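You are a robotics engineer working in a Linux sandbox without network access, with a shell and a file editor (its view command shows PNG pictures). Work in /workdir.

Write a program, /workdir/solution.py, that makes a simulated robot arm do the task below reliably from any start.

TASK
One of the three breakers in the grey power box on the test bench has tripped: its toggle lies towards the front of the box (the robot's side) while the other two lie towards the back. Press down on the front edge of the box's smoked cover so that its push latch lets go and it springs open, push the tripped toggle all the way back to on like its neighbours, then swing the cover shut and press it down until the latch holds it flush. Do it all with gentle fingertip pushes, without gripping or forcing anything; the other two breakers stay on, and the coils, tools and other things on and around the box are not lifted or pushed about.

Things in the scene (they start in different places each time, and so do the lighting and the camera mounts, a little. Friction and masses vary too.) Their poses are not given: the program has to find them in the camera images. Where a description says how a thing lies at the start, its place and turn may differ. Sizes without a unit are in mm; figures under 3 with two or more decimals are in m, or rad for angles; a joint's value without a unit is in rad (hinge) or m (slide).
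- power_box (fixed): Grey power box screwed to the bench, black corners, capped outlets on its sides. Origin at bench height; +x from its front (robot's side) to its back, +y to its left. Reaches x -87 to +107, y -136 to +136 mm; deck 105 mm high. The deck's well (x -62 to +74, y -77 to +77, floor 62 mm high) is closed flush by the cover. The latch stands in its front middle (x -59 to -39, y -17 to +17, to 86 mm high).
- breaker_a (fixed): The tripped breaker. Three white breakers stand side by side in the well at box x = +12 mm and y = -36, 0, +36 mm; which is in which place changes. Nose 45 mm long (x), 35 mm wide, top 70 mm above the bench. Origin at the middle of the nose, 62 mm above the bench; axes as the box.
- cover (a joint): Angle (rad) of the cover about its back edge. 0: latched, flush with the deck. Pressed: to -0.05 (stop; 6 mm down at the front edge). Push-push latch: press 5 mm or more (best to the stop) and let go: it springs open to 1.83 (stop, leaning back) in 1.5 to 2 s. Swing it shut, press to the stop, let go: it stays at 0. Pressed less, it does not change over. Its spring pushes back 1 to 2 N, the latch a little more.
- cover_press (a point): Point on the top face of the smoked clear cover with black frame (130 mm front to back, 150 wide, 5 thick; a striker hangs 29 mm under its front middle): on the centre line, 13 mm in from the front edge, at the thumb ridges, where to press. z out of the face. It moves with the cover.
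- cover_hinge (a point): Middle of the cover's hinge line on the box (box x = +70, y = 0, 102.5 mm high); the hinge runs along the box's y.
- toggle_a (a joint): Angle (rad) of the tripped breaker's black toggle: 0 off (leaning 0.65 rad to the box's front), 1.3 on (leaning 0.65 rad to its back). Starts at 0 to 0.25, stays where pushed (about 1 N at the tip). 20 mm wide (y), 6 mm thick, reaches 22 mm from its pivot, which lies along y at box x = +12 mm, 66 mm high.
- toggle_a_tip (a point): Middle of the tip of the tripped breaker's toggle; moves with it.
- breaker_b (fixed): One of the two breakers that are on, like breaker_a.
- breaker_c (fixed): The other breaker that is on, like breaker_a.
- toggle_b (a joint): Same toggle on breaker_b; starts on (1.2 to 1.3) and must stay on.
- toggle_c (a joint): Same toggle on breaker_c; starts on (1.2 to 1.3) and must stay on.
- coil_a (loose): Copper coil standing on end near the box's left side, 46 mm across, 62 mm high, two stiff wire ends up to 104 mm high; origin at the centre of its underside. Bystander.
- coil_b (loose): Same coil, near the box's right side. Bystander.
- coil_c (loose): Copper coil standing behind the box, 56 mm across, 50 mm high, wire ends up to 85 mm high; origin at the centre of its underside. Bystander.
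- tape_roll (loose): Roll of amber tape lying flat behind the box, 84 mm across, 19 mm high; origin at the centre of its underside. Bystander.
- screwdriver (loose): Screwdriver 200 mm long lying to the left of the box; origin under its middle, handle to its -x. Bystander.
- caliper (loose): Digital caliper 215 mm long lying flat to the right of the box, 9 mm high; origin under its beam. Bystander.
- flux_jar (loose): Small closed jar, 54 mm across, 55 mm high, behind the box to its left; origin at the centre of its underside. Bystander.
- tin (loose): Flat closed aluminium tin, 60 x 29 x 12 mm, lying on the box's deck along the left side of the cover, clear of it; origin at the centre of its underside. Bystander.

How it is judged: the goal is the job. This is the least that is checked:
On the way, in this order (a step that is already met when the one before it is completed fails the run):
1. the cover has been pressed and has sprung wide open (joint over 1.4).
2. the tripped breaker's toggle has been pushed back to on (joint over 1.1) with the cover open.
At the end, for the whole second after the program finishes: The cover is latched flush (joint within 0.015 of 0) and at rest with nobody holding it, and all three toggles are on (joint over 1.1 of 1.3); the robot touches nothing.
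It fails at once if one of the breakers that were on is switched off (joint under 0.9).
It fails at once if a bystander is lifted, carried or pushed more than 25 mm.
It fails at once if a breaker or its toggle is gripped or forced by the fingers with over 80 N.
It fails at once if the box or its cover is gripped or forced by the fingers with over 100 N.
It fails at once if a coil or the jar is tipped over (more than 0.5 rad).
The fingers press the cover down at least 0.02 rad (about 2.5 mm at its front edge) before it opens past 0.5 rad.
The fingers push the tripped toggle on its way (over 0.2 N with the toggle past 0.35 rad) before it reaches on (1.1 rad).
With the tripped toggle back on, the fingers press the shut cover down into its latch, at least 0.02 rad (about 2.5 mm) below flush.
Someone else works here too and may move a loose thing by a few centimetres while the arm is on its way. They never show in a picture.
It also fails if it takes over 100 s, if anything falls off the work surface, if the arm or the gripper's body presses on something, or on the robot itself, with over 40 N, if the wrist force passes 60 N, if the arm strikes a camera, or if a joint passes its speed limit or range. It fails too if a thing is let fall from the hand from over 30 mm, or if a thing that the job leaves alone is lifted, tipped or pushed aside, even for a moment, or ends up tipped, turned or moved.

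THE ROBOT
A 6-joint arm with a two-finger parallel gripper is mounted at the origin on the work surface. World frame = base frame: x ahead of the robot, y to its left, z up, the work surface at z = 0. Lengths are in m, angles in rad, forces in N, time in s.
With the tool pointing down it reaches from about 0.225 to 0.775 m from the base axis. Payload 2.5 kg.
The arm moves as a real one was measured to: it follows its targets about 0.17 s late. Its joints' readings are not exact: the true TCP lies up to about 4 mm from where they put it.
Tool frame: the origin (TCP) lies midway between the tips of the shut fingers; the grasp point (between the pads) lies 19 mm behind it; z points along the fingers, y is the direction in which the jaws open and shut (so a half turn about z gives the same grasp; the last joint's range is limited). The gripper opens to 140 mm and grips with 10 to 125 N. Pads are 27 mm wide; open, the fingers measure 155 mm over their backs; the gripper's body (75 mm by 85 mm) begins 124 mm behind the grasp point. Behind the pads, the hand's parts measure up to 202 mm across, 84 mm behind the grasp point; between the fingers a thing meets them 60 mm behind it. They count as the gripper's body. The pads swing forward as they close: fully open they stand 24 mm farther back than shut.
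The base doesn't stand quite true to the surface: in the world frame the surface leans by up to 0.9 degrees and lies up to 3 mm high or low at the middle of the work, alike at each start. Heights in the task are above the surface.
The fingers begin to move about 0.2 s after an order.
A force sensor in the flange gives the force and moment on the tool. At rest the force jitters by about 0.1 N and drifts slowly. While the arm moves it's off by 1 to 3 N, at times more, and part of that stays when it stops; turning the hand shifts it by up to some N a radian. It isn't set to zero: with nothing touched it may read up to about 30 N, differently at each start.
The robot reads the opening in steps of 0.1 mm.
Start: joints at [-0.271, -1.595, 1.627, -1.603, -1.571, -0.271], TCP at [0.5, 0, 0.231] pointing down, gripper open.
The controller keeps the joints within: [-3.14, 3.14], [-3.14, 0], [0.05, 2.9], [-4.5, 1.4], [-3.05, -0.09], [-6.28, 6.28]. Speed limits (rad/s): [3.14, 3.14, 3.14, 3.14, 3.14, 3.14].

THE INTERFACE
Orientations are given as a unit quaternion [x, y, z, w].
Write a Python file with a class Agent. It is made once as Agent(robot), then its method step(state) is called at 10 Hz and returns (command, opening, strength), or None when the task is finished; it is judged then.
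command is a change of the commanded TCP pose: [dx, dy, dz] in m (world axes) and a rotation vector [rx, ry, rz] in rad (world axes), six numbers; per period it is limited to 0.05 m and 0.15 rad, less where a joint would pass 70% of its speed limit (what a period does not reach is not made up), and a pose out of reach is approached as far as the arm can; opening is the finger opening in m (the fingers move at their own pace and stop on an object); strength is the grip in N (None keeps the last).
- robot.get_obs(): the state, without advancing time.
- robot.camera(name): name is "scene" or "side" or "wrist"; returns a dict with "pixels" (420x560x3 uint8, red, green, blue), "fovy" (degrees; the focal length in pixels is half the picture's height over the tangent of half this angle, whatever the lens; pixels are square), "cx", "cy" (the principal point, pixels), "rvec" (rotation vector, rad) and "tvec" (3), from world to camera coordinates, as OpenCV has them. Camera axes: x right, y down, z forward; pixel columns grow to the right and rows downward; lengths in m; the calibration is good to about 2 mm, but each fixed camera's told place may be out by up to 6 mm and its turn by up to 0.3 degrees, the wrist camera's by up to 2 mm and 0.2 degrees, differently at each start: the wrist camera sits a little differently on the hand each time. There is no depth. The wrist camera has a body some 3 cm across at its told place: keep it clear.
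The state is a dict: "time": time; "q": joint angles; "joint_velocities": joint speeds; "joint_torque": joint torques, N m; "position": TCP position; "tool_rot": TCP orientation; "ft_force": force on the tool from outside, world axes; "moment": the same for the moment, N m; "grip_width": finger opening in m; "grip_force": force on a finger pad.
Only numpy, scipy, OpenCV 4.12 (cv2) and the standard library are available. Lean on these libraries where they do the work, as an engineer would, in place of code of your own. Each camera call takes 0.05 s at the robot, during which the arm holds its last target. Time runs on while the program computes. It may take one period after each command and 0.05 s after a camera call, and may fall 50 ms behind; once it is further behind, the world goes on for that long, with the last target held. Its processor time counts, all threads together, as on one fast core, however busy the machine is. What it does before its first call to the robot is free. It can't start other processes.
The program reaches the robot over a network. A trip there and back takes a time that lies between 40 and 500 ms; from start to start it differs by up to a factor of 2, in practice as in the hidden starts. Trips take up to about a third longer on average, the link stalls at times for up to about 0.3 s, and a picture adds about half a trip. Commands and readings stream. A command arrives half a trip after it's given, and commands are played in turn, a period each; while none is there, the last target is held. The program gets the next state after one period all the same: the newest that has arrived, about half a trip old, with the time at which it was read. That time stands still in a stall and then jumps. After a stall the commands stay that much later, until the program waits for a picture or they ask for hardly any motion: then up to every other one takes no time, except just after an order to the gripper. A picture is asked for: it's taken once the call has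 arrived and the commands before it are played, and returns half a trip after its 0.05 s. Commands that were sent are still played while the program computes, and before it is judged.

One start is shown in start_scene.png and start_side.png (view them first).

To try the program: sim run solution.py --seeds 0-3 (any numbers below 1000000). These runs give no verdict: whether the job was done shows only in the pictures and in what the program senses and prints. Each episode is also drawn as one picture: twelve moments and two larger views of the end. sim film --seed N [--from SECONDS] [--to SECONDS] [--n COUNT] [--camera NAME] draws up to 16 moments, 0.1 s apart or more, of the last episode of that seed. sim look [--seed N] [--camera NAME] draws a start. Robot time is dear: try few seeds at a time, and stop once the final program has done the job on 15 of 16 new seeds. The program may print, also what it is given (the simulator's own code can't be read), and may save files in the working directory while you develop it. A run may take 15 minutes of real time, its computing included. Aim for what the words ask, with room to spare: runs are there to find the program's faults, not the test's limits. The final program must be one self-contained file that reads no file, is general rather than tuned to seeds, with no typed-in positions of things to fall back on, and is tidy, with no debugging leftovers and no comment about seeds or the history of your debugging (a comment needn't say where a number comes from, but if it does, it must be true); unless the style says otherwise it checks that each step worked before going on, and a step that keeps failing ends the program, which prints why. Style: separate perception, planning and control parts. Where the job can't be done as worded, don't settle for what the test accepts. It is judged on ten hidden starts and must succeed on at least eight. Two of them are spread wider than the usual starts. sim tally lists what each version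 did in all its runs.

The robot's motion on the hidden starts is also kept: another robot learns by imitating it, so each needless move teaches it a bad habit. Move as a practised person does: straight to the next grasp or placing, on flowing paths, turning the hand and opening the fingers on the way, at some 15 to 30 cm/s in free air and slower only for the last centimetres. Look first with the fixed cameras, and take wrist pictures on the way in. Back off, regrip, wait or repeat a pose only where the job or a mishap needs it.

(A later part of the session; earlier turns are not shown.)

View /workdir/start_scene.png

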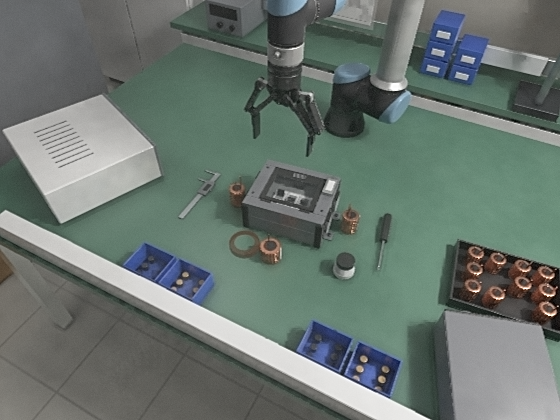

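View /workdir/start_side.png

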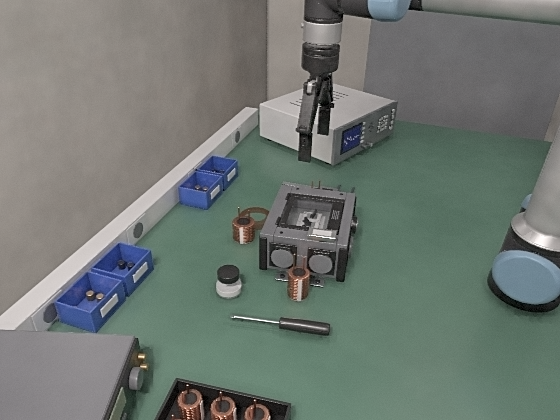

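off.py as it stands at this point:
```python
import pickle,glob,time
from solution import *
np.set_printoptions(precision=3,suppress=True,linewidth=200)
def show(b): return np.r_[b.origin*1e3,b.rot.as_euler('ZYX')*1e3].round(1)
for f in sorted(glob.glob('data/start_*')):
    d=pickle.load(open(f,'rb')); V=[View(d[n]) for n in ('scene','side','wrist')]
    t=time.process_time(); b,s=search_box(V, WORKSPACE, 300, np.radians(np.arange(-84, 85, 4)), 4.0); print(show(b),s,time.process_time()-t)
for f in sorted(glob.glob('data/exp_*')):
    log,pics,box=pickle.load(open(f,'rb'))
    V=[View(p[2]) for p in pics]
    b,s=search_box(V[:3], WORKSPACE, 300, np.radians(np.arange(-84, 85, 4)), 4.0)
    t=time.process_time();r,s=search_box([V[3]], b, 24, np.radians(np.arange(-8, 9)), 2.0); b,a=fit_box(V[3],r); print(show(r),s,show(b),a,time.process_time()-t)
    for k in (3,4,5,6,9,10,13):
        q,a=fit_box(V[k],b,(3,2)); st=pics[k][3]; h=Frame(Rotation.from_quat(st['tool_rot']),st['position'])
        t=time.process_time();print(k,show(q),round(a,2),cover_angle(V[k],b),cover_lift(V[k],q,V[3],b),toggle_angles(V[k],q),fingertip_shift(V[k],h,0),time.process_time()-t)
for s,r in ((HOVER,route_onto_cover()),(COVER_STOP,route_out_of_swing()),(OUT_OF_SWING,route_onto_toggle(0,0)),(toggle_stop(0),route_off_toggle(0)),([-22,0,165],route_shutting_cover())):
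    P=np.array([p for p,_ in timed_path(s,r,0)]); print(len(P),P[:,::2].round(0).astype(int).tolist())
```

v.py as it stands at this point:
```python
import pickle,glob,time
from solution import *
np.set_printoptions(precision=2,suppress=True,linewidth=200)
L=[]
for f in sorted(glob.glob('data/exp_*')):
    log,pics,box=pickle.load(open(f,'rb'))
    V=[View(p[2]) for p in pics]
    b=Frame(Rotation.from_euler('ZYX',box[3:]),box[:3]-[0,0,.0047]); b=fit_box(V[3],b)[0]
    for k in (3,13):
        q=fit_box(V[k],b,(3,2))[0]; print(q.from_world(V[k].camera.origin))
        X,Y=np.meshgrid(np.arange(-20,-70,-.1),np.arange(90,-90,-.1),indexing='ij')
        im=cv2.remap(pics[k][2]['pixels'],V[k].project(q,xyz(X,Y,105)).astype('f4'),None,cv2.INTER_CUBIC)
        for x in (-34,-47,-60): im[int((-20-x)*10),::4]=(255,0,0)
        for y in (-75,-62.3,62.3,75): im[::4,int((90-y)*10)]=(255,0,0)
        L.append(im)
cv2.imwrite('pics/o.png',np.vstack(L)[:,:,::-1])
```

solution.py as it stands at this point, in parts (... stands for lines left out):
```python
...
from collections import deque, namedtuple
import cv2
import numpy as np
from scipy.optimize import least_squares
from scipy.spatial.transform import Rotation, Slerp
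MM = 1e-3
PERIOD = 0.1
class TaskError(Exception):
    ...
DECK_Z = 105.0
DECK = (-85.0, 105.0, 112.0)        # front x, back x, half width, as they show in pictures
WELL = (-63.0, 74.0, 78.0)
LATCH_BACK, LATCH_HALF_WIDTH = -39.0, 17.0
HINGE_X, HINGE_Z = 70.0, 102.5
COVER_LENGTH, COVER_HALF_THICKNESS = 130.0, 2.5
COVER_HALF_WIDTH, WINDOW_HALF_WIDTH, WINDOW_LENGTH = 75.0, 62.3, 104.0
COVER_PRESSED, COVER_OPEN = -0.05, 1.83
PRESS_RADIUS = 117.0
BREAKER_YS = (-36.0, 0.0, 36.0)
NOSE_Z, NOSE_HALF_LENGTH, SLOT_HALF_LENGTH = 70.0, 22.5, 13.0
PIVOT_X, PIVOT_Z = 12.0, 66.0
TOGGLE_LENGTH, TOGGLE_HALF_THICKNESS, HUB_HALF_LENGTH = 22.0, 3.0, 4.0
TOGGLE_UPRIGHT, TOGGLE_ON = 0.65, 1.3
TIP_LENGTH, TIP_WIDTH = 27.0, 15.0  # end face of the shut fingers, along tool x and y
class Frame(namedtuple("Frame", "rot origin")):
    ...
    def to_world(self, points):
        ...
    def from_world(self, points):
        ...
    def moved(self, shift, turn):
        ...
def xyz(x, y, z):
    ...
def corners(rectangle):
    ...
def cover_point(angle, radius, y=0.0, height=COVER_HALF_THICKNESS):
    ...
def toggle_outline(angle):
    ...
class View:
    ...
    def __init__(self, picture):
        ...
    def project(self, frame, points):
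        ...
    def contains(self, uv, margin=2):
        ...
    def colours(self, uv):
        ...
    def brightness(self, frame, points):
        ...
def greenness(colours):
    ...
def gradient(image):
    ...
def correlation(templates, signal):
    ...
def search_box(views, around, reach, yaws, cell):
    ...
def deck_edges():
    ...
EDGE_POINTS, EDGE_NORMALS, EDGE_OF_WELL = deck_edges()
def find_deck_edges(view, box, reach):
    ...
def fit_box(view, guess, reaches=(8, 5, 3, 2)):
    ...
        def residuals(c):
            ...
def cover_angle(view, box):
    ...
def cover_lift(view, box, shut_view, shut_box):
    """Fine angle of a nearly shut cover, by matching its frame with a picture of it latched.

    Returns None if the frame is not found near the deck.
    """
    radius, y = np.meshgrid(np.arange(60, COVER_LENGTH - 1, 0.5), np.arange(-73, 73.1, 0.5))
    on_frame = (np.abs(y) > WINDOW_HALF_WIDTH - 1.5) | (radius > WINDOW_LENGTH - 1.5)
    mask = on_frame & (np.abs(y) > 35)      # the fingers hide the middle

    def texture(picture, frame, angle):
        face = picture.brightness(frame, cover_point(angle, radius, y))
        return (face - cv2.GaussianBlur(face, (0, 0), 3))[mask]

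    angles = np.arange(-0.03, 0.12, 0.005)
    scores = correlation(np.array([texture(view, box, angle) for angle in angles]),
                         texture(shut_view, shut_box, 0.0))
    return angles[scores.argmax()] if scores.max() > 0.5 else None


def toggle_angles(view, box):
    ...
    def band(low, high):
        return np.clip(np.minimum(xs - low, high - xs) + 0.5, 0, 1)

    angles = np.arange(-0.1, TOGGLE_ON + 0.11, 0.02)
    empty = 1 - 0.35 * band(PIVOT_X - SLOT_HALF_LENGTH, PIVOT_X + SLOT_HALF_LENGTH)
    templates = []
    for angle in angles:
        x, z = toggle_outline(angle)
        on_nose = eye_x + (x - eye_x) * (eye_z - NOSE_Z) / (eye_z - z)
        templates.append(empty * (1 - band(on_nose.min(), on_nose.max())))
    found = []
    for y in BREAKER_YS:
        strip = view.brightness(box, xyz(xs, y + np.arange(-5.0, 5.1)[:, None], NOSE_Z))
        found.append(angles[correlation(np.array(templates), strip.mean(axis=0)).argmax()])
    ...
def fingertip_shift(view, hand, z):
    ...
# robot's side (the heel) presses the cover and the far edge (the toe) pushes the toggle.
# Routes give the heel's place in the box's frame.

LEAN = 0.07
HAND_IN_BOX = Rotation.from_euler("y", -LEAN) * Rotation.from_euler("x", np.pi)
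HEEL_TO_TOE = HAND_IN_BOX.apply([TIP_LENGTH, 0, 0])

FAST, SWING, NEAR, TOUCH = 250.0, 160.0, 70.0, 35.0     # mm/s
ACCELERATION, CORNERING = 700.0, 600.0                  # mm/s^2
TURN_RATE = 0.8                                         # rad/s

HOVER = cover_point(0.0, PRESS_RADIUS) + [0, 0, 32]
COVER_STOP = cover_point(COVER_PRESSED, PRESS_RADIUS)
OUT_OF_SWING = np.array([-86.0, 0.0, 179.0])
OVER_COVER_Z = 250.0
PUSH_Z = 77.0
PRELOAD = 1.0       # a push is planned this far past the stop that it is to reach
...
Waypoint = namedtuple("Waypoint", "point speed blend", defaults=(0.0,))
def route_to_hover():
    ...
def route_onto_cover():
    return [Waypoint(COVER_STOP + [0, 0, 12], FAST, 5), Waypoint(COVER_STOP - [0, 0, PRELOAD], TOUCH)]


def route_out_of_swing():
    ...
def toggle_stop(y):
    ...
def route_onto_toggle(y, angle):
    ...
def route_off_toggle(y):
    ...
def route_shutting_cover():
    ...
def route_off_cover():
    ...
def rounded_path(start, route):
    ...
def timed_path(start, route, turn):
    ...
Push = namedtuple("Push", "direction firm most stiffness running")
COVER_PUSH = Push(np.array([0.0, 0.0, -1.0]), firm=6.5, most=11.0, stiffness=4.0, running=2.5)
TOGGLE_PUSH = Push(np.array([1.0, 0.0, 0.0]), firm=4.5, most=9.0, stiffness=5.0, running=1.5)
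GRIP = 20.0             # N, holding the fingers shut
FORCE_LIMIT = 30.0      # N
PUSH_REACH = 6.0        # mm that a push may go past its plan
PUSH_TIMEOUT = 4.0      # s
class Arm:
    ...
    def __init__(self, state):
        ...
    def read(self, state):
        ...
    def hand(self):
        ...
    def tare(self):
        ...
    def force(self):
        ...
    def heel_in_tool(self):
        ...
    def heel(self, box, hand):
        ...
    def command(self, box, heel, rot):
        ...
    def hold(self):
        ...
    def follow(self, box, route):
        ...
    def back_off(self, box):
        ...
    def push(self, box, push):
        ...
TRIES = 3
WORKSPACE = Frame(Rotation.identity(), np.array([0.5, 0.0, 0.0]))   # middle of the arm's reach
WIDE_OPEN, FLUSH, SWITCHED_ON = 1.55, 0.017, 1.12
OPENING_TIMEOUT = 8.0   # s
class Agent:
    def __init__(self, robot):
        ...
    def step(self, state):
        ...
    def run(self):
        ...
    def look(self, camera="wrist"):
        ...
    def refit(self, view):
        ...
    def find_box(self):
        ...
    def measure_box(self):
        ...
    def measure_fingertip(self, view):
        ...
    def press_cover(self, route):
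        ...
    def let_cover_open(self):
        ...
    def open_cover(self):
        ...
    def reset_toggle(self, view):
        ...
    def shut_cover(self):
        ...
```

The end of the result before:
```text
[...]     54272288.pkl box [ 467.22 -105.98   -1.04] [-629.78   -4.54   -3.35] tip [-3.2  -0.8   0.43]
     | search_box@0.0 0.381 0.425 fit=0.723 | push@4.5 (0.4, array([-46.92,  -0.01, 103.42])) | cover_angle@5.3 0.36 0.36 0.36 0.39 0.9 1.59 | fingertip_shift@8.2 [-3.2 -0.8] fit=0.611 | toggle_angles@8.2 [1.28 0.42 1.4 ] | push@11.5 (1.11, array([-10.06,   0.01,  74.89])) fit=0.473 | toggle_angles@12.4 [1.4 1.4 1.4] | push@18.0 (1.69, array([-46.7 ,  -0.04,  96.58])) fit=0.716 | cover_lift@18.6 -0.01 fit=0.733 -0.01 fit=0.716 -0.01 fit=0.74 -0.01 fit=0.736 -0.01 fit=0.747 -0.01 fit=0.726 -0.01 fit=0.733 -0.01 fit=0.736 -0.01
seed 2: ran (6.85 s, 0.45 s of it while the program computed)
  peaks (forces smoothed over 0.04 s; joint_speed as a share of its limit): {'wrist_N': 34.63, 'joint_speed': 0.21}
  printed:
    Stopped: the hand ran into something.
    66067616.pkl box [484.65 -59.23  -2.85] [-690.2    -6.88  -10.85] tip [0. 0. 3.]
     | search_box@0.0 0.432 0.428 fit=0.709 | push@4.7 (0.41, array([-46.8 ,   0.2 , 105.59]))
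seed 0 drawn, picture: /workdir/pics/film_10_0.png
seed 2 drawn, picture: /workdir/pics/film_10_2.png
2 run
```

```bash
cd /workdir; cat > lg.py <<'E'
import pickle,glob,sys,numpy as np
np.set_printoptions(precision=1,suppress=True,linewidth=200)
log,pics,box,tip=pickle.load(open(glob.glob('data/run_*%s*'%sys.argv[1])[0],'rb'))
for a,b in zip(sys.argv[2::2],sys.argv[3::2]):
  for t,c,m,f in log:
    if float(a)<=t<=float(b): print(round(t,2),c,m,f)
  print()
E
python3 lg.py 66067616 3.3 7; python3 lg.py 54272288 3.3 5.5 10.5 12.5 16.5 19
```

```text
3.7 [-46.1   2.  128.2] [-45.5   3.5 140.3] [ 0.6 -0.4  1.2]
3.8 [-46.8   0.5 115.2] [-45.5   3.5 140.2] [ 0.8 -0.2  1.4]
3.88 [-47.    0.  107.3] [-45.5   3.5 140.2] [ 0.6 -0.4  1.4]
4.01 [-47.   -0.  103.8] [-45.5   3.5 140.2] [1.2 0.1 1.5]
4.11 [-47.   -0.  100.5] [-45.5   3.3 138.9] [0.7 0.1 2.1]
4.21 [-47.    0.   98.1] [-45.6   2.8 134.2] [-0.6  0.   2.1]
4.28 [-47.   -0.   98.1] [-45.9   2.1 127.7] [0.9 0.9 1.5]
4.41 [-47.   -0.   98.1] [-46.6   0.8 115.4] [0.2 0.  0.6]
4.49 [-47.   -0.   98.1] [-46.9   0.3 109.5] [-0.6  0.5  0.6]
4.6 [-47.   -0.   98.1] [-47.    0.1 104.4] [0.1 0.3 1.9]
4.69 [-46.8  -0.   98.4] [-46.6   0.2  98.7] [-5.6 -1.7 18.1]
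4.8 [-46.5   0.3  97.3] [-46.5   0.3  97.3] [-12.6  -3.5  31.8]
4.91 [-46.5   0.3 107.3] [-46.5   0.3  96.8] [-9.8 -3.  25. ]
4.99 [-46.5   0.3 117.3] [-46.5   0.2  96.2] [-6.5 -1.7 18.1]
5.11 [-46.5   0.3 127.3] [-46.5   0.2  96. ] [-4.3 -1.2 14.3]
5.2 [-46.5   0.3 127.3] [-46.6   0.2  96.8] [-1.6  0.2  5.6]

3.5 [-48.8  -0.5 126.7] [-50.1  -0.8 138.3] [ 1.3 -0.7  0.6]
3.6 [-47.4  -0.1 114.4] [-50.1  -0.8 138.3] [ 1.  -1.1  0.5]
3.7 [-47.  -0. 107.] [-50.1  -0.8 138.3] [ 1.1 -0.9  0.4]
3.8 [-47.    0.  103.7] [-50.1  -0.8 138.1] [ 1.4 -1.1  0.8]
3.9 [-47.    0.  100.5] [-49.7  -0.7 136. ] [ 1.9 -1.5  0.7]
4.0 [-47.   -0.   98.1] [-48.9  -0.5 130. ] [ 0.3 -1.   1.1]
4.1 [-47.   -0.   98.1] [-48.   -0.3 120.6] [ 2.1 -1.4  0.2]
4.2 [-47.   -0.   98.1] [-47.4  -0.1 112.2] [ 1.9 -1.   0.5]
4.3 [-47.   -0.   98.1] [-47.2  -0.  106.6] [ 2.2 -0.9 -0. ]
4.4 [-47.   -0.   98.1] [-47.1  -0.  102.7] [-0.2 -2.   2.1]
4.5 [-46.8   0.   98.4] [-46.7  -0.   97.3] [-4.3 -2.2 15. ]
4.6 [-46.9  -0.  108.2] [-46.7   0.   96.4] [-6.8 -2.6 18.7]
4.69 [-50.   -0.  122.5] [-46.7  -0.   95.9] [-4.  -2.8 12.1]
4.8 [-58.4  -0.  136.7] [-46.7  -0.   95.6] [-1.8 -2.1  7.6]
4.89 [-69.9  -0.  154.3] [-46.8  -0.   95.6] [-0.5 -1.8  4.9]
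5.0 [-78.8   0.  168. ] [-46.9  -0.   97.8] [ 1.7 -1.6 -0.2]
5.08 [-84.2  -0.  176.2] [-47.   -0.  103.1] [ 2.4 -1.2 -1. ]
5.2 [-86.   0. 179.] [-49.2  -0.  115.7] [ 2.6 -1.8 -1.4]
5.29 [-86.   0. 179.] [-54.4   0.  128. ] [ 3.  -1.1 -1. ]

10.54 [-9.3 -0.  75.1] [-21.6   0.   75.3] [-2.4 -0.2  2.3]
10.64 [-9.3 -0.  75.1] [-18.3   0.   75.2] [-2.5 -1.   2.2]
10.74 [-9.3 -0.  75.1] [-14.8   0.   75.2] [-2.5 -0.5  3.6]
10.84 [-9.3 -0.  75.1] [-12.    0.   75.1] [-2.7 -0.3  0.6]
10.94 [-9.2 -0.  75.1] [-10.5   0.   74.9] [-2.6 -0.3  0.1]
11.04 [-8.6 -0.  75.1] [-9.9  0.  74.9] [-2.6 -0.2  0.1]
11.14 [-8.5 -0.  75.1] [-9.7  0.  75. ] [-2.8 -0.9  0.2]
11.22 [-8.3 -0.  75.1] [-9.7  0.  75. ] [-2.4 -0.3  0. ]
11.33 [-8.3 -0.  75.1] [-9.6  0.  75. ] [-2.8 -0.6 -0.2]
11.44 [-8.3 -0.  75.1] [-9.6  0.  75. ] [-3.  -0.7 -0.3]
11.54 [-10.6  -0.   76.8] [-9.4  0.  74.9] [-4.8 -0.6  0.5]
11.64 [-15.9   0.   81.9] [-9.3  0.  74.8] [-6.7 -1.1  2.2]
11.74 [-17.8   0.   89.6] [-9.2  0.  74.8] [-7.5 -0.7  2.4]
11.84 [-18.5   0.  102.1] [-9.2  0.  74.8] [-7.9 -1.1  2.7]
11.93 [-19.5   0.  120.2] [-9.2  0.  74.8] [-7.2 -0.6  2.4]
12.04 [-20.6   0.  139.7] [-9.7  0.  75.8] [-0.1 -0.7 -0.2]
12.14 [-21.4   0.  153.8] [-12.6  -0.   78.8] [ 0.2 -0.3 -0.6]
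12.22 [-21.8  -0.  162.1] [-15.   -0.   82.8] [-0.6 -0.6 -0.1]
12.34 [-22.  -0. 165.] [-17.4  -0.   93.6] [-0.7 -0.  -0.1]
12.44 [-21.2  -0.  168.2] [-18.5   0.  107.3] [-0.5  0.3  0.1]

16.56 [-47.   -0.   98.1] [-46.1  -0.1 108.8] [ 1.4 -1.   1.4]
16.64 [-47.   -0.   98.1] [-46.4  -0.1 104.4] [ 0.7 -0.5  3.2]
16.76 [-47.   -0.   98.1] [-46.7  -0.  100.4] [ 0.7 -0.1  1.2]
16.85 [-47.   -0.   97.1] [-46.8  -0.   99. ] [ 1.2 -0.2  1.7]
16.96 [-47.   -0.   96.4] [-46.8  -0.   98.5] [ 1.4 -0.7  2.1]
17.04 [-47.   -0.   96.3] [-46.8  -0.   98.4] [ 1.3 -1.1  2.6]
17.15 [-47.   -0.   96.2] [-46.8  -0.   98.3] [ 1.3 -1.2  2.2]
17.26 [-47.    0.   96.2] [-46.8  -0.   98.2] [ 1.3 -0.5  2.7]
17.36 [-47.   -0.   95.6] [-46.8  -0.   97.7] [ 1.3 -1.2  2.5]
17.46 [-47.   -0.   94.9] [-46.8  -0.   97. ] [ 1.4 -1.2  2.3]
17.56 [-47.   -0.   94.5] [-46.8  -0.   96.6] [ 1.6 -1.8  1.7]
17.65 [-47.   -0.   94.3] [-46.8  -0.   96.5] [ 1.5 -1.8  1.8]
17.75 [-47.   -0.   94.2] [-46.8  -0.   96.4] [ 1.  -1.5  2.4]
17.84 [-47.   -0.   94.2] [-46.8  -0.   96.1] [ 0.3 -1.2  3.7]
17.96 [-47.   -0.   94.2] [-46.7  -0.   95.6] [-0.1 -1.5  5.9]
18.04 [-47.1  -0.  100. ] [-46.9  -0.   97.8] [-0.7 -1.3  7.8]
18.16 [-47.1   0.  109.7] [-46.9  -0.   97.5] [-1.4 -1.4  9.4]
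18.26 [-47.1  -0.  124.1] [-46.8  -0.   97.4] [-1.7 -1.7 10. ]
18.33 [-47.    0.  133.8] [-46.8  -0.   97.3] [-1.5 -1.8  9.9]
18.45 [-47.  -0. 137.] [-46.9  -0.   97.4] [-1.5 -1.9  9. ]
18.56 [-47.  -0. 137.] [-47.   -0.   99.3] [ 0.7 -1.   1.1]
```

```bash
cd /workdir; python3 - <<'E'
s=open('solution.py').read()
s=s.replace("FAST, SWING, NEAR, TOUCH = 250.0, 160.0, 70.0, 35.0     # mm/s","FAST, SWING, NEAR, TOUCH, LATCHING = 250.0, 160.0, 70.0, 35.0, 10.0     # mm/s")
s=s.replace("""    return [Waypoint(COVER_STOP + [0, 0, 12], FAST, 5), Waypoint(COVER_STOP - [0, 0, PRELOAD], TOUCH)]""",
"""    return [Waypoint(COVER_STOP + [0, 0, 14], FAST, 4), Waypoint(COVER_STOP + [0, 0, 7], TOUCH),
            Waypoint(COVER_STOP - [0, 0, PRELOAD], LATCHING)]""")
s=s.replace("angles = np.arange(-0.03, 0.12, 0.005)","angles = np.arange(-0.03, 0.12, 0.002)")
open('solution.py','w').write(s)
E
cat > tail2.py <<'E'
_A=Agent
class Agent(_A):
    def stereo(s,tag):
        s.robot.tag=tag
        for y in (-70,70):
            yield from s.arm.follow(s.box,[Waypoint([-70,y,125],FAST)])
            for i in range(5): yield from s.arm.hold()
            s.look()
        yield from s.arm.follow(s.box,route_to_hover()); s.robot.tag=''
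    def open_cover(s):
        yield from s.stereo('before')
        return (yield from super().open_cover())
    def run(s):
        yield from super().run()
        yield from s.stereo('after')
E
cat solution.py tail.py tail2.py | sed 's/^EXTRA = 0/EXTRA = 6/' > dbg.py; sim run dbg.py --seeds 2,3
```

```text
seed 2: ran (36.14 s, 1.89 s of it while the program computed)
  peaks (forces smoothed over 0.04 s; joint_speed as a share of its limit): {'wrist_N': 12.36, 'joint_speed': 0.21}
  printed:
    Done: all three breakers are on and the cover is latched.
    62697869.pkl box [484.65 -59.23  -2.85] [-690.2    -6.88  -10.85] tip [-2.8  -0.8   2.04]
     | search_box@0.0 0.432 0.428 fit=0.709 | push@9.8 (0.42, array([-46.87,   0.02, 100.98])) | cover_angle@10.6 0.3 0.33 0.33 0.33 0.48 None 1.83 | fingertip_shift@14.6 [-2.8 -0.8] fit=0.52 | toggle_angles@14.6 [1.16 0.2  1.22] | push@17.6 (0.61, array([-11.43,   0.04,  74.9 ])) fit=0.439 | toggle_angles@18.3 [1.26 1.32 1.26] | push@23.5 (1.2, array([-46.56,   0.06,  99.35])) fit=0.669 | cover_lift@24.0 -0.008 fit=0.733 -0.008 fit=0.74 -0.008 fit=0.736 -0.01 fit=0.757 -0.008 fit=0.733 -0.01 fit=0.747 -0.008
seed 3: ran (32.92 s, 1.88 s of it while the program computed)
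  peaks (forces smoothed over 0.04 s; joint_speed as a share of its limit): {'wrist_N': 16.34, 'joint_speed': 0.21}
  printed:
    Done: all three breakers are on and the cover is latched.
    71070786.pkl box [529.52 -69.43  -0.83] [-322.09    2.2   -12.22] tip [-1.   -1.2   0.05]
     | search_box@0.0 0.44 0.479 fit=0.706 | push@9.4 (0.81, array([-46.88,  -0.02,  99.04])) | cover_angle@10.2 0.3 0.33 0.39 0.33 1.02 1.68 | fingertip_shift@12.9 [-1.  -1.2] fit=0.605 | toggle_angles@12.9 [1.16 1.18 0.12] | push@15.7 (0.41, array([-11.96,  36.03,  74.94])) fit=0.544 | toggle_angles@16.6 [1.2  1.24 1.28] | push@21.4 (1.0, array([-46.52,  -0.04,  99.31])) fit=0.669 | cover_lift@21.9 -0.012 fit=0.76 -0.01 fit=0.736 -0.008 fit=0.73 -0.008 fit=0.764 -0.01 fit=0.733 -0.01 fit=0.747 -0.01
seed 2 drawn, picture: /workdir/pics/film_12_2.png
seed 3 drawn, picture: /workdir/pics/film_12_3.png
2 run
```

```bash
cd /workdir; cat > st.py <<'E'
import pickle,glob,sys
from solution import *
from scipy.optimize import minimize
for key in sys.argv[1:]:
    log,pics,box,tip=pickle.load(open(glob.glob('data/run_*%s*'%key)[0],'rb')); box=Frame(*box)
    for tag in ('before','after'):
        V=[View(p[2]) for p in pics if p[0]==tag]
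        # lateral disparity of ridges, relative to the deck's screws (flat dark discs) and front seams
        def disp(P,hs):
            sc=[]
            for h in hs:
                T=[]
                for v in V:
                    a=v.brightness(box,P+[0,0,h]); T.append(cv2.Sobel(cv2.GaussianBlur(a,(0,0),1),cv2.CV_32F,1,0).mean(0))
                sc.append(correlation(T[0][None],T[1])[0])
            return hs[np.argmax(sc)],max(sc)
        hs=np.arange(-4,4,.05); g=lambda x0,x1,y0,y1: xyz(np.arange(x0,x1,.25)[:,None],np.arange(y0,y1,.1)[None],105)
        print(key,tag,'ridges',np.round(disp(g(-55,-39,-24,24),hs),2),'seams',[np.round(disp(g(-57,-37,y-4,y+4),hs),2) for y in(-62,62)],'deck edge',[np.round(disp(g(-80,-65,y-4,y+4),hs),2) for y in(-112,112)],'screws',[np.round(disp(g(-53,-47,y-7,y+7),hs),2) for y in(-99,99)])
E
python3 st.py 62697869 71070786;  python3 lg.py 62697869 8.6 10.5 16.6 18.2 22 24;python3 lg.py 71070786 8.2 10 14.5 16.4
```

```text
62697869 before ridges [3.55 0.92] seams [array([2.25, 0.86]), array([2.65, 0.53])] deck edge [array([1.5 , 0.76]), array([1.15, 0.32])] screws [array([2.3, 0.6]), array([2.65, 0.51])]
62697869 after ridges [2.25 0.95] seams [array([0.8, 0.7]), array([1.3 , 0.75])] deck edge [array([1.55, 0.78]), array([-3.85,  0.44])] screws [array([2.65, 0.64]), array([-0.75,  0.37])]
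71070786 before ridges [2.6  0.98] seams [array([0.45, 0.88]), array([2.75, 0.92])] deck edge [array([-0.15,  0.8 ]), array([2.05, 0.44])] screws [array([1.1 , 0.88]), array([3.15, 0.74])]
71070786 after ridges [1.25 0.98] seams [array([-1.  ,  0.87]), array([1.3 , 0.93])] deck edge [array([-0.05,  0.81]), array([1.5 , 0.66])] screws [array([1.  , 0.89]), array([3.3 , 0.77])]
8.61 [-47.    0.  104.8] [-47.5   2.2 135.8] [ 0.7 -1.3 -0.6]
8.71 [-47.    0.  103.8] [-47.    0.7 132. ] [ 0.5 -1.1 -0.5]
8.81 [-47.   -0.  102.8] [-46.8   0.3 124. ] [ 1.7 -1.4  0.7]
8.92 [-47.   -0.  101.9] [-47.    0.1 115.1] [ 0.7 -1.1 -0.9]
9.01 [-47.    0.  100.9] [-47.   -0.  110.2] [-0.3 -1.2  0. ]
9.11 [-47.   -0.   99.9] [-47.  -0. 107.] [-0.2 -0.9  0.6]
9.21 [-47.   -0.   98.9] [-47.   -0.  105.3] [ 0.1 -1.5  0.4]
9.31 [-47.    0.   98.1] [-47.   -0.  104.1] [-0.3 -1.3  1.7]
9.4 [-47.   -0.   98.1] [-47.    0.  103.2] [-1.1 -1.5  2.6]
9.51 [-47.   -0.   98.1] [-47.   -0.  102.1] [-0.7 -2.1  3.1]
9.61 [-47.   -0.   98.1] [-46.9  -0.  101.2] [-1.2 -1.8  3.5]
9.71 [-47.   -0.   98.1] [-46.9   0.  100.3] [-1.7 -2.2  6.2]
9.82 [-46.9   0.   99.6] [-46.7   0.   97.6] [-3.9 -2.7  8.8]
9.91 [-47.    0.  109.3] [-46.7   0.   97.1] [-4.  -3.2 10.5]
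9.99 [-50.2  -0.  123.1] [-46.7   0.   96.9] [-4.4 -2.9 10.9]
10.11 [-58.6  -0.  137. ] [-46.7   0.   96.9] [-4.6 -3.1 10.9]
10.21 [-70.1  -0.  154.5] [-46.7   0.   96.8] [-4.6 -3.3 10.9]
10.3 [-78.9   0.  168.1] [-46.8   0.   97.4] [-2.5 -2.5  6.8]
10.41 [-84.2  -0.  176.3] [-47.   -0.  101.2] [ 0.4 -1.1 -0.5]

16.67 [-15.1   0.   75.1] [-32.4   0.   82.5] [-0.3  0.1 -1.1]
16.76 [-11.8  -0.   75.1] [-31.1  -0.   78.3] [-0.6 -1.3 -0.3]
16.79 [-9.3  0.  75.1] [-30.3  -0.   77.3] [-0.2 -0.6 -0.5]
16.96 [-9.3  0.  75.1] [-25.5   0.   75.4] [-3.5  0.1  2.3]
17.06 [-9.3  0.  75.1] [-22.2   0.1  75.2] [-2.2  0.3  1.3]
17.16 [-9.3  0.  75.1] [-19.8   0.   75.2] [-2.6 -0.3  1. ]
17.27 [-9.3  0.  75.1] [-17.9   0.1  75.1] [-3.9 -0.   1.5]
17.37 [-9.3  0.  75.1] [-14.9   0.1  75.2] [-4.   0.3  3.7]
17.47 [-9.3  0.  75.1] [-12.2   0.1  75.1] [-3.  -0.1 -0.7]
17.57 [-12.   -0.   77.4] [-10.7   0.   74.9] [-5.1  0.5 -0.4]
17.66 [-17.    0.   83.9] [-10.5   0.1  74.8] [-8.3 -0.2  2.3]
17.77 [-18.   -0.   94.4] [-10.4   0.1  74.8] [-9.4 -0.1  3.1]
17.86 [-19.   -0.  111.4] [-10.4   0.1  74.8] [-9.9 -0.6  3.5]
17.96 [-20.2  -0.  133.8] [-10.4   0.1  74.8] [-9.8 -0.6  3.2]
18.07 [-21.2   0.  151.1] [-10.9   0.   75.7] [ 0.4 -0.  -0. ]
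18.16 [-21.8  -0.  161.5] [-12.9  -0.   78.7] [ 0.8  0.5 -0.6]

22.01 [-46.9  -0.  104.1] [-13.2   0.1 182.8] [ 1.1 -1.   3.5]
22.12 [-46.9   0.  100.7] [-24.6   0.1 168.8] [-0.4 -0.5  4.2]
22.21 [-47.    0.   98.1] [-31.4   0.1 157.8] [-0.5 -0.6  4. ]
22.32 [-47.   -0.   98.1] [-38.7   0.2 141.3] [-0.7 -1.   4.1]
22.4 [-47.   -0.   98.1] [-42.1   0.1 130.5] [-0.4 -1.5  3.2]
22.52 [-47.   -0.   98.1] [-45.1   0.1 116.2] [ 0.9 -0.1  0.9]
22.62 [-47.   -0.   98.1] [-46.1   0.1 107.8] [ 1.5 -0.8  4.1]
22.72 [-47.   -0.   98.1] [-46.4   0.  103.4] [0.6 0.1 2.4]
22.81 [-47.   -0.   98.1] [-46.6   0.  100.4] [ 0.8 -0.2  3.9]
22.92 [-47.   -0.   97.2] [-46.6   0.   99. ] [ 1.  -0.1  3.7]
23.01 [-47.  -0.  97.] [-46.6   0.   98.6] [ 0.6 -0.3  4.5]
23.11 [-47.  -0.  97.] [-46.6   0.   98.5] [ 0.7 -1.   5.2]
23.21 [-47.  -0.  97.] [-46.6   0.   98.5] [ 0.3 -0.4  5.3]
23.31 [-47.  -0.  97.] [-46.6   0.1  98.5] [ 0.5 -0.5  5.5]
23.42 [-47.  -0.  97.] [-46.6   0.1  98.4] [-0.  -0.7  5.9]
23.52 [-47.   0. 100.] [-46.5   0.1  97.7] [-0.4 -1.6  8.2]
23.62 [-47.   -0.  109.7] [-46.5   0.1  97.5] [-0.7 -1.3  9. ]
23.73 [-47.    0.  124.1] [-46.5   0.1  97.4] [-1.4 -1.8  9.2]
23.82 [-47.   -0.  133.8] [-46.5   0.1  97.4] [-1.1 -1.6  9.7]
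23.92 [-47.  -0. 137.] [-46.5   0.1  97.4] [-1.3 -1.8  9.9]

8.28 [-47.   -0.   99.9] [-47.   -0.  105.5] [ 0.4 -0.   0.6]
8.38 [-47.   -0.   98.9] [-47.   -0.  104.4] [-0.1 -0.6  1.3]
8.48 [-47.    0.   98.1] [-47.   -0.  103.2] [-0.3 -0.5  1.3]
8.57 [-47.    0.   98.1] [-47.   -0.  102.3] [-0.  -0.4  1.5]
8.68 [-47.    0.   98.1] [-47.   -0.  101.3] [-1.2  0.2  2.9]
8.78 [-47.    0.   98.1] [-47.   -0.  100.4] [-1.5  0.3  3.2]
8.88 [-47.   -0.   97.5] [-46.9  -0.   99.4] [-1.3 -0.6  3.2]
8.97 [-47.   -0.   97.1] [-46.9  -0.   98.8] [-1.1 -0.   4.2]
9.07 [-47.    0.   96.8] [-46.9  -0.   98.5] [-1.4  0.4  4.3]
9.17 [-47.    0.   96.8] [-46.9  -0.   98.4] [-1.6  0.   4.7]
9.28 [-47.    0.   96.8] [-46.9  -0.   98.3] [-2.1 -0.4  5.2]
9.38 [-47.    0.  100.2] [-46.9  -0.   98.1] [-2.8 -0.2  6.9]
9.46 [-47.    0.  109.9] [-46.9  -0.   97.8] [-3.7 -0.3  8.4]
9.58 [-50.3  -0.  123.4] [-46.9  -0.   97.5] [-3.8 -0.1  9.6]
9.68 [-58.7  -0.  137.2] [-46.9  -0.   97.5] [-4.  -0.5  9.9]
9.78 [-70.1  -0.  154.6] [-46.9  -0.   97.8] [-2.9 -0.2  7. ]
9.88 [-78.9   0.  168.2] [-47.1   0.  100.4] [ 0.2 -0.6  0.1]
9.98 [-84.2   0.  176.3] [-47.6  -0.  108.5] [ 1.4 -1.  -0.9]

14.53 [-28.9  36.   75.1] [-37.3  35.5 100.9] [-1.   0.3  0.8]
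14.65 [-25.5  36.   75.1] [-36.8  35.9  91.1] [-0.5 -0.7  0.8]
14.75 [-22.1  36.   75.1] [-36.5  36.   84. ] [-1.1  0.6  0.7]
14.85 [-18.7  36.   75.1] [-35.4  36.   78.9] [-1.  -0.7  1.2]
14.95 [-15.3  36.   75.1] [-32.8  36.   76.4] [-1.1  0.3  0.6]
15.04 [-11.8  36.   75.1] [-29.9  36.   75.5] [-1.4 -1.1  0.6]
15.15 [-9.3 36.  75.1] [-26.5  36.   75.2] [-4.1  0.2  4.7]
15.24 [-9.3 36.  75.1] [-23.3  36.   75.2] [-3.8 -0.3  3.6]
15.35 [-9.3 36.  75.1] [-19.6  36.   75.2] [-2.6  0.1  2.1]
15.45 [-9.3 36.  75.1] [-16.4  36.   75.2] [-4.6 -0.5  5.8]
15.55 [-9.3 36.  75.1] [-13.2  36.   75.2] [-2.9  0.1  1.9]
15.65 [-11.5  36.   77. ] [-11.1  36.   74.9] [-5.7  0.8  2. ]
15.74 [-16.3  35.7  82.3] [-10.8  36.1  74.8] [-11.7   0.3   7.2]
15.85 [-17.8  34.2  90.2] [-10.7  36.1  74.8] [-14.1  -0.2   9. ]
15.94 [-18.5  31.5 102.9] [-10.7  36.1  74.8] [-14.5  -0.3   8.8]
16.05 [-19.5  27.5 121.2] [-11.   36.1  75. ] [-7.9 -0.2  1.2]
16.15 [-20.6  23.4 140.3] [-11.8  36.   77.1] [-0.1 -0.   0.3]
16.25 [-21.4  20.4 154. ] [-14.8  35.6  81.6] [-0.5  0.1  0.9]
16.35 [-21.8  18.6 162.2] [-16.9  34.3  89. ] [-0.4 -0.2 -0.5]
```

```bash
cd /workdir; python3 - <<'E'
s=open('solution.py').read()
def rep(a,b):
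    global s
    assert a in s,a
    s=s.replace(a,b)
rep("""        templates.append(empty * (1 - band(on_nose.min(), on_nose.max())))
""","""        templates.append(empty + (0.25 - empty) * band(on_nose.min(), on_nose.max()))
""")
rep("""        found.append(angles[correlation(np.array(templates), strip.mean(axis=0)).argmax()])""",
"""        found.append(angles[correlation(np.array(templates), np.exp(strip).mean(axis=0)).argmax()])""")
open('solution.py','w').write(s)
E
cat > off.py <<'E'
import pickle,glob,time,sys
from solution import *
import solution
np.set_printoptions(precision=2,suppress=True,linewidth=200)
for f in sorted(glob.glob('data/exp_*')):
    log,pics,box=pickle.load(open(f,'rb'))
    V=[View(p[2]) for p in pics]
    b=Frame(Rotation.from_euler('ZYX',box[3:]),box[:3]-[0,0,.0047]); b=fit_box(V[3],b)[0]
    print([toggle_angles(V[k],fit_box(V[k],b,(3,2))[0]) for k in (3,5,9,10)], cover_lift(V[13],fit_box(V[13],b,(3,2))[0],V[3],b))
L=[]
for f in sorted(glob.glob('data/run_*')):
    log,pics,box,tip=pickle.load(open(f,'rb')); b=Frame(*box)
    P=[p for p in pics[3:] if not p[0]]; V=[View(p[2]) for p in P]
    ks=[k for k,v in enumerate(V) if b.from_world(v.camera.origin)[0]>35 and b.from_world(v.camera.origin)[2]>380]
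    if not ks: continue
    k=ks[0]
    print(f[-12:],[toggle_angles(V[j],fit_box(V[j],b,(3,2))[0]) for j in (0,k-1,k,k+1)])
    L.append(np.hstack([P[j][2]['pixels'] for j in (k-2,k-1,k)]))
cv2.imwrite('pics/o.png',np.vstack(L)[:,:,::-1])
E
python3 off.py
```

View /workdir/pics/o.png

```text
[array([0.1, 1.4, 1.4]), array([-0.1 ,  1.3 ,  1.24]), array([0.12, 1.4 , 1.4 ]), array([0.1, 1.4, 1.4])] -0.011999999999999983
[array([1.28, 0.2 , 1.4 ]), array([ 1.24, -0.1 ,  1.26]), array([1.4 , 0.22, 1.4 ]), array([1.4 , 0.22, 1.4 ])] -0.013999999999999985
54272288.pkl [array([1.4 , 0.18, 1.4 ]), array([1.4, 0.4, 1.4]), array([1.4, 1.4, 1.4]), array([1.4, 1.4, 1.4])]
71070786.pkl [array([1.22, 1.26, 0.1 ]), array([1.18, 1.2 , 0.1 ]), array([1.22, 1.26, 1.3 ]), array([1.22, 1.24, 1.3 ])]
62697869.pkl [array([1.24, 0.22, 1.4 ]), array([1.18, 0.2 , 1.24]), array([1.28, 1.34, 1.28]), array([1.22, 1.3 , 1.26])]
```

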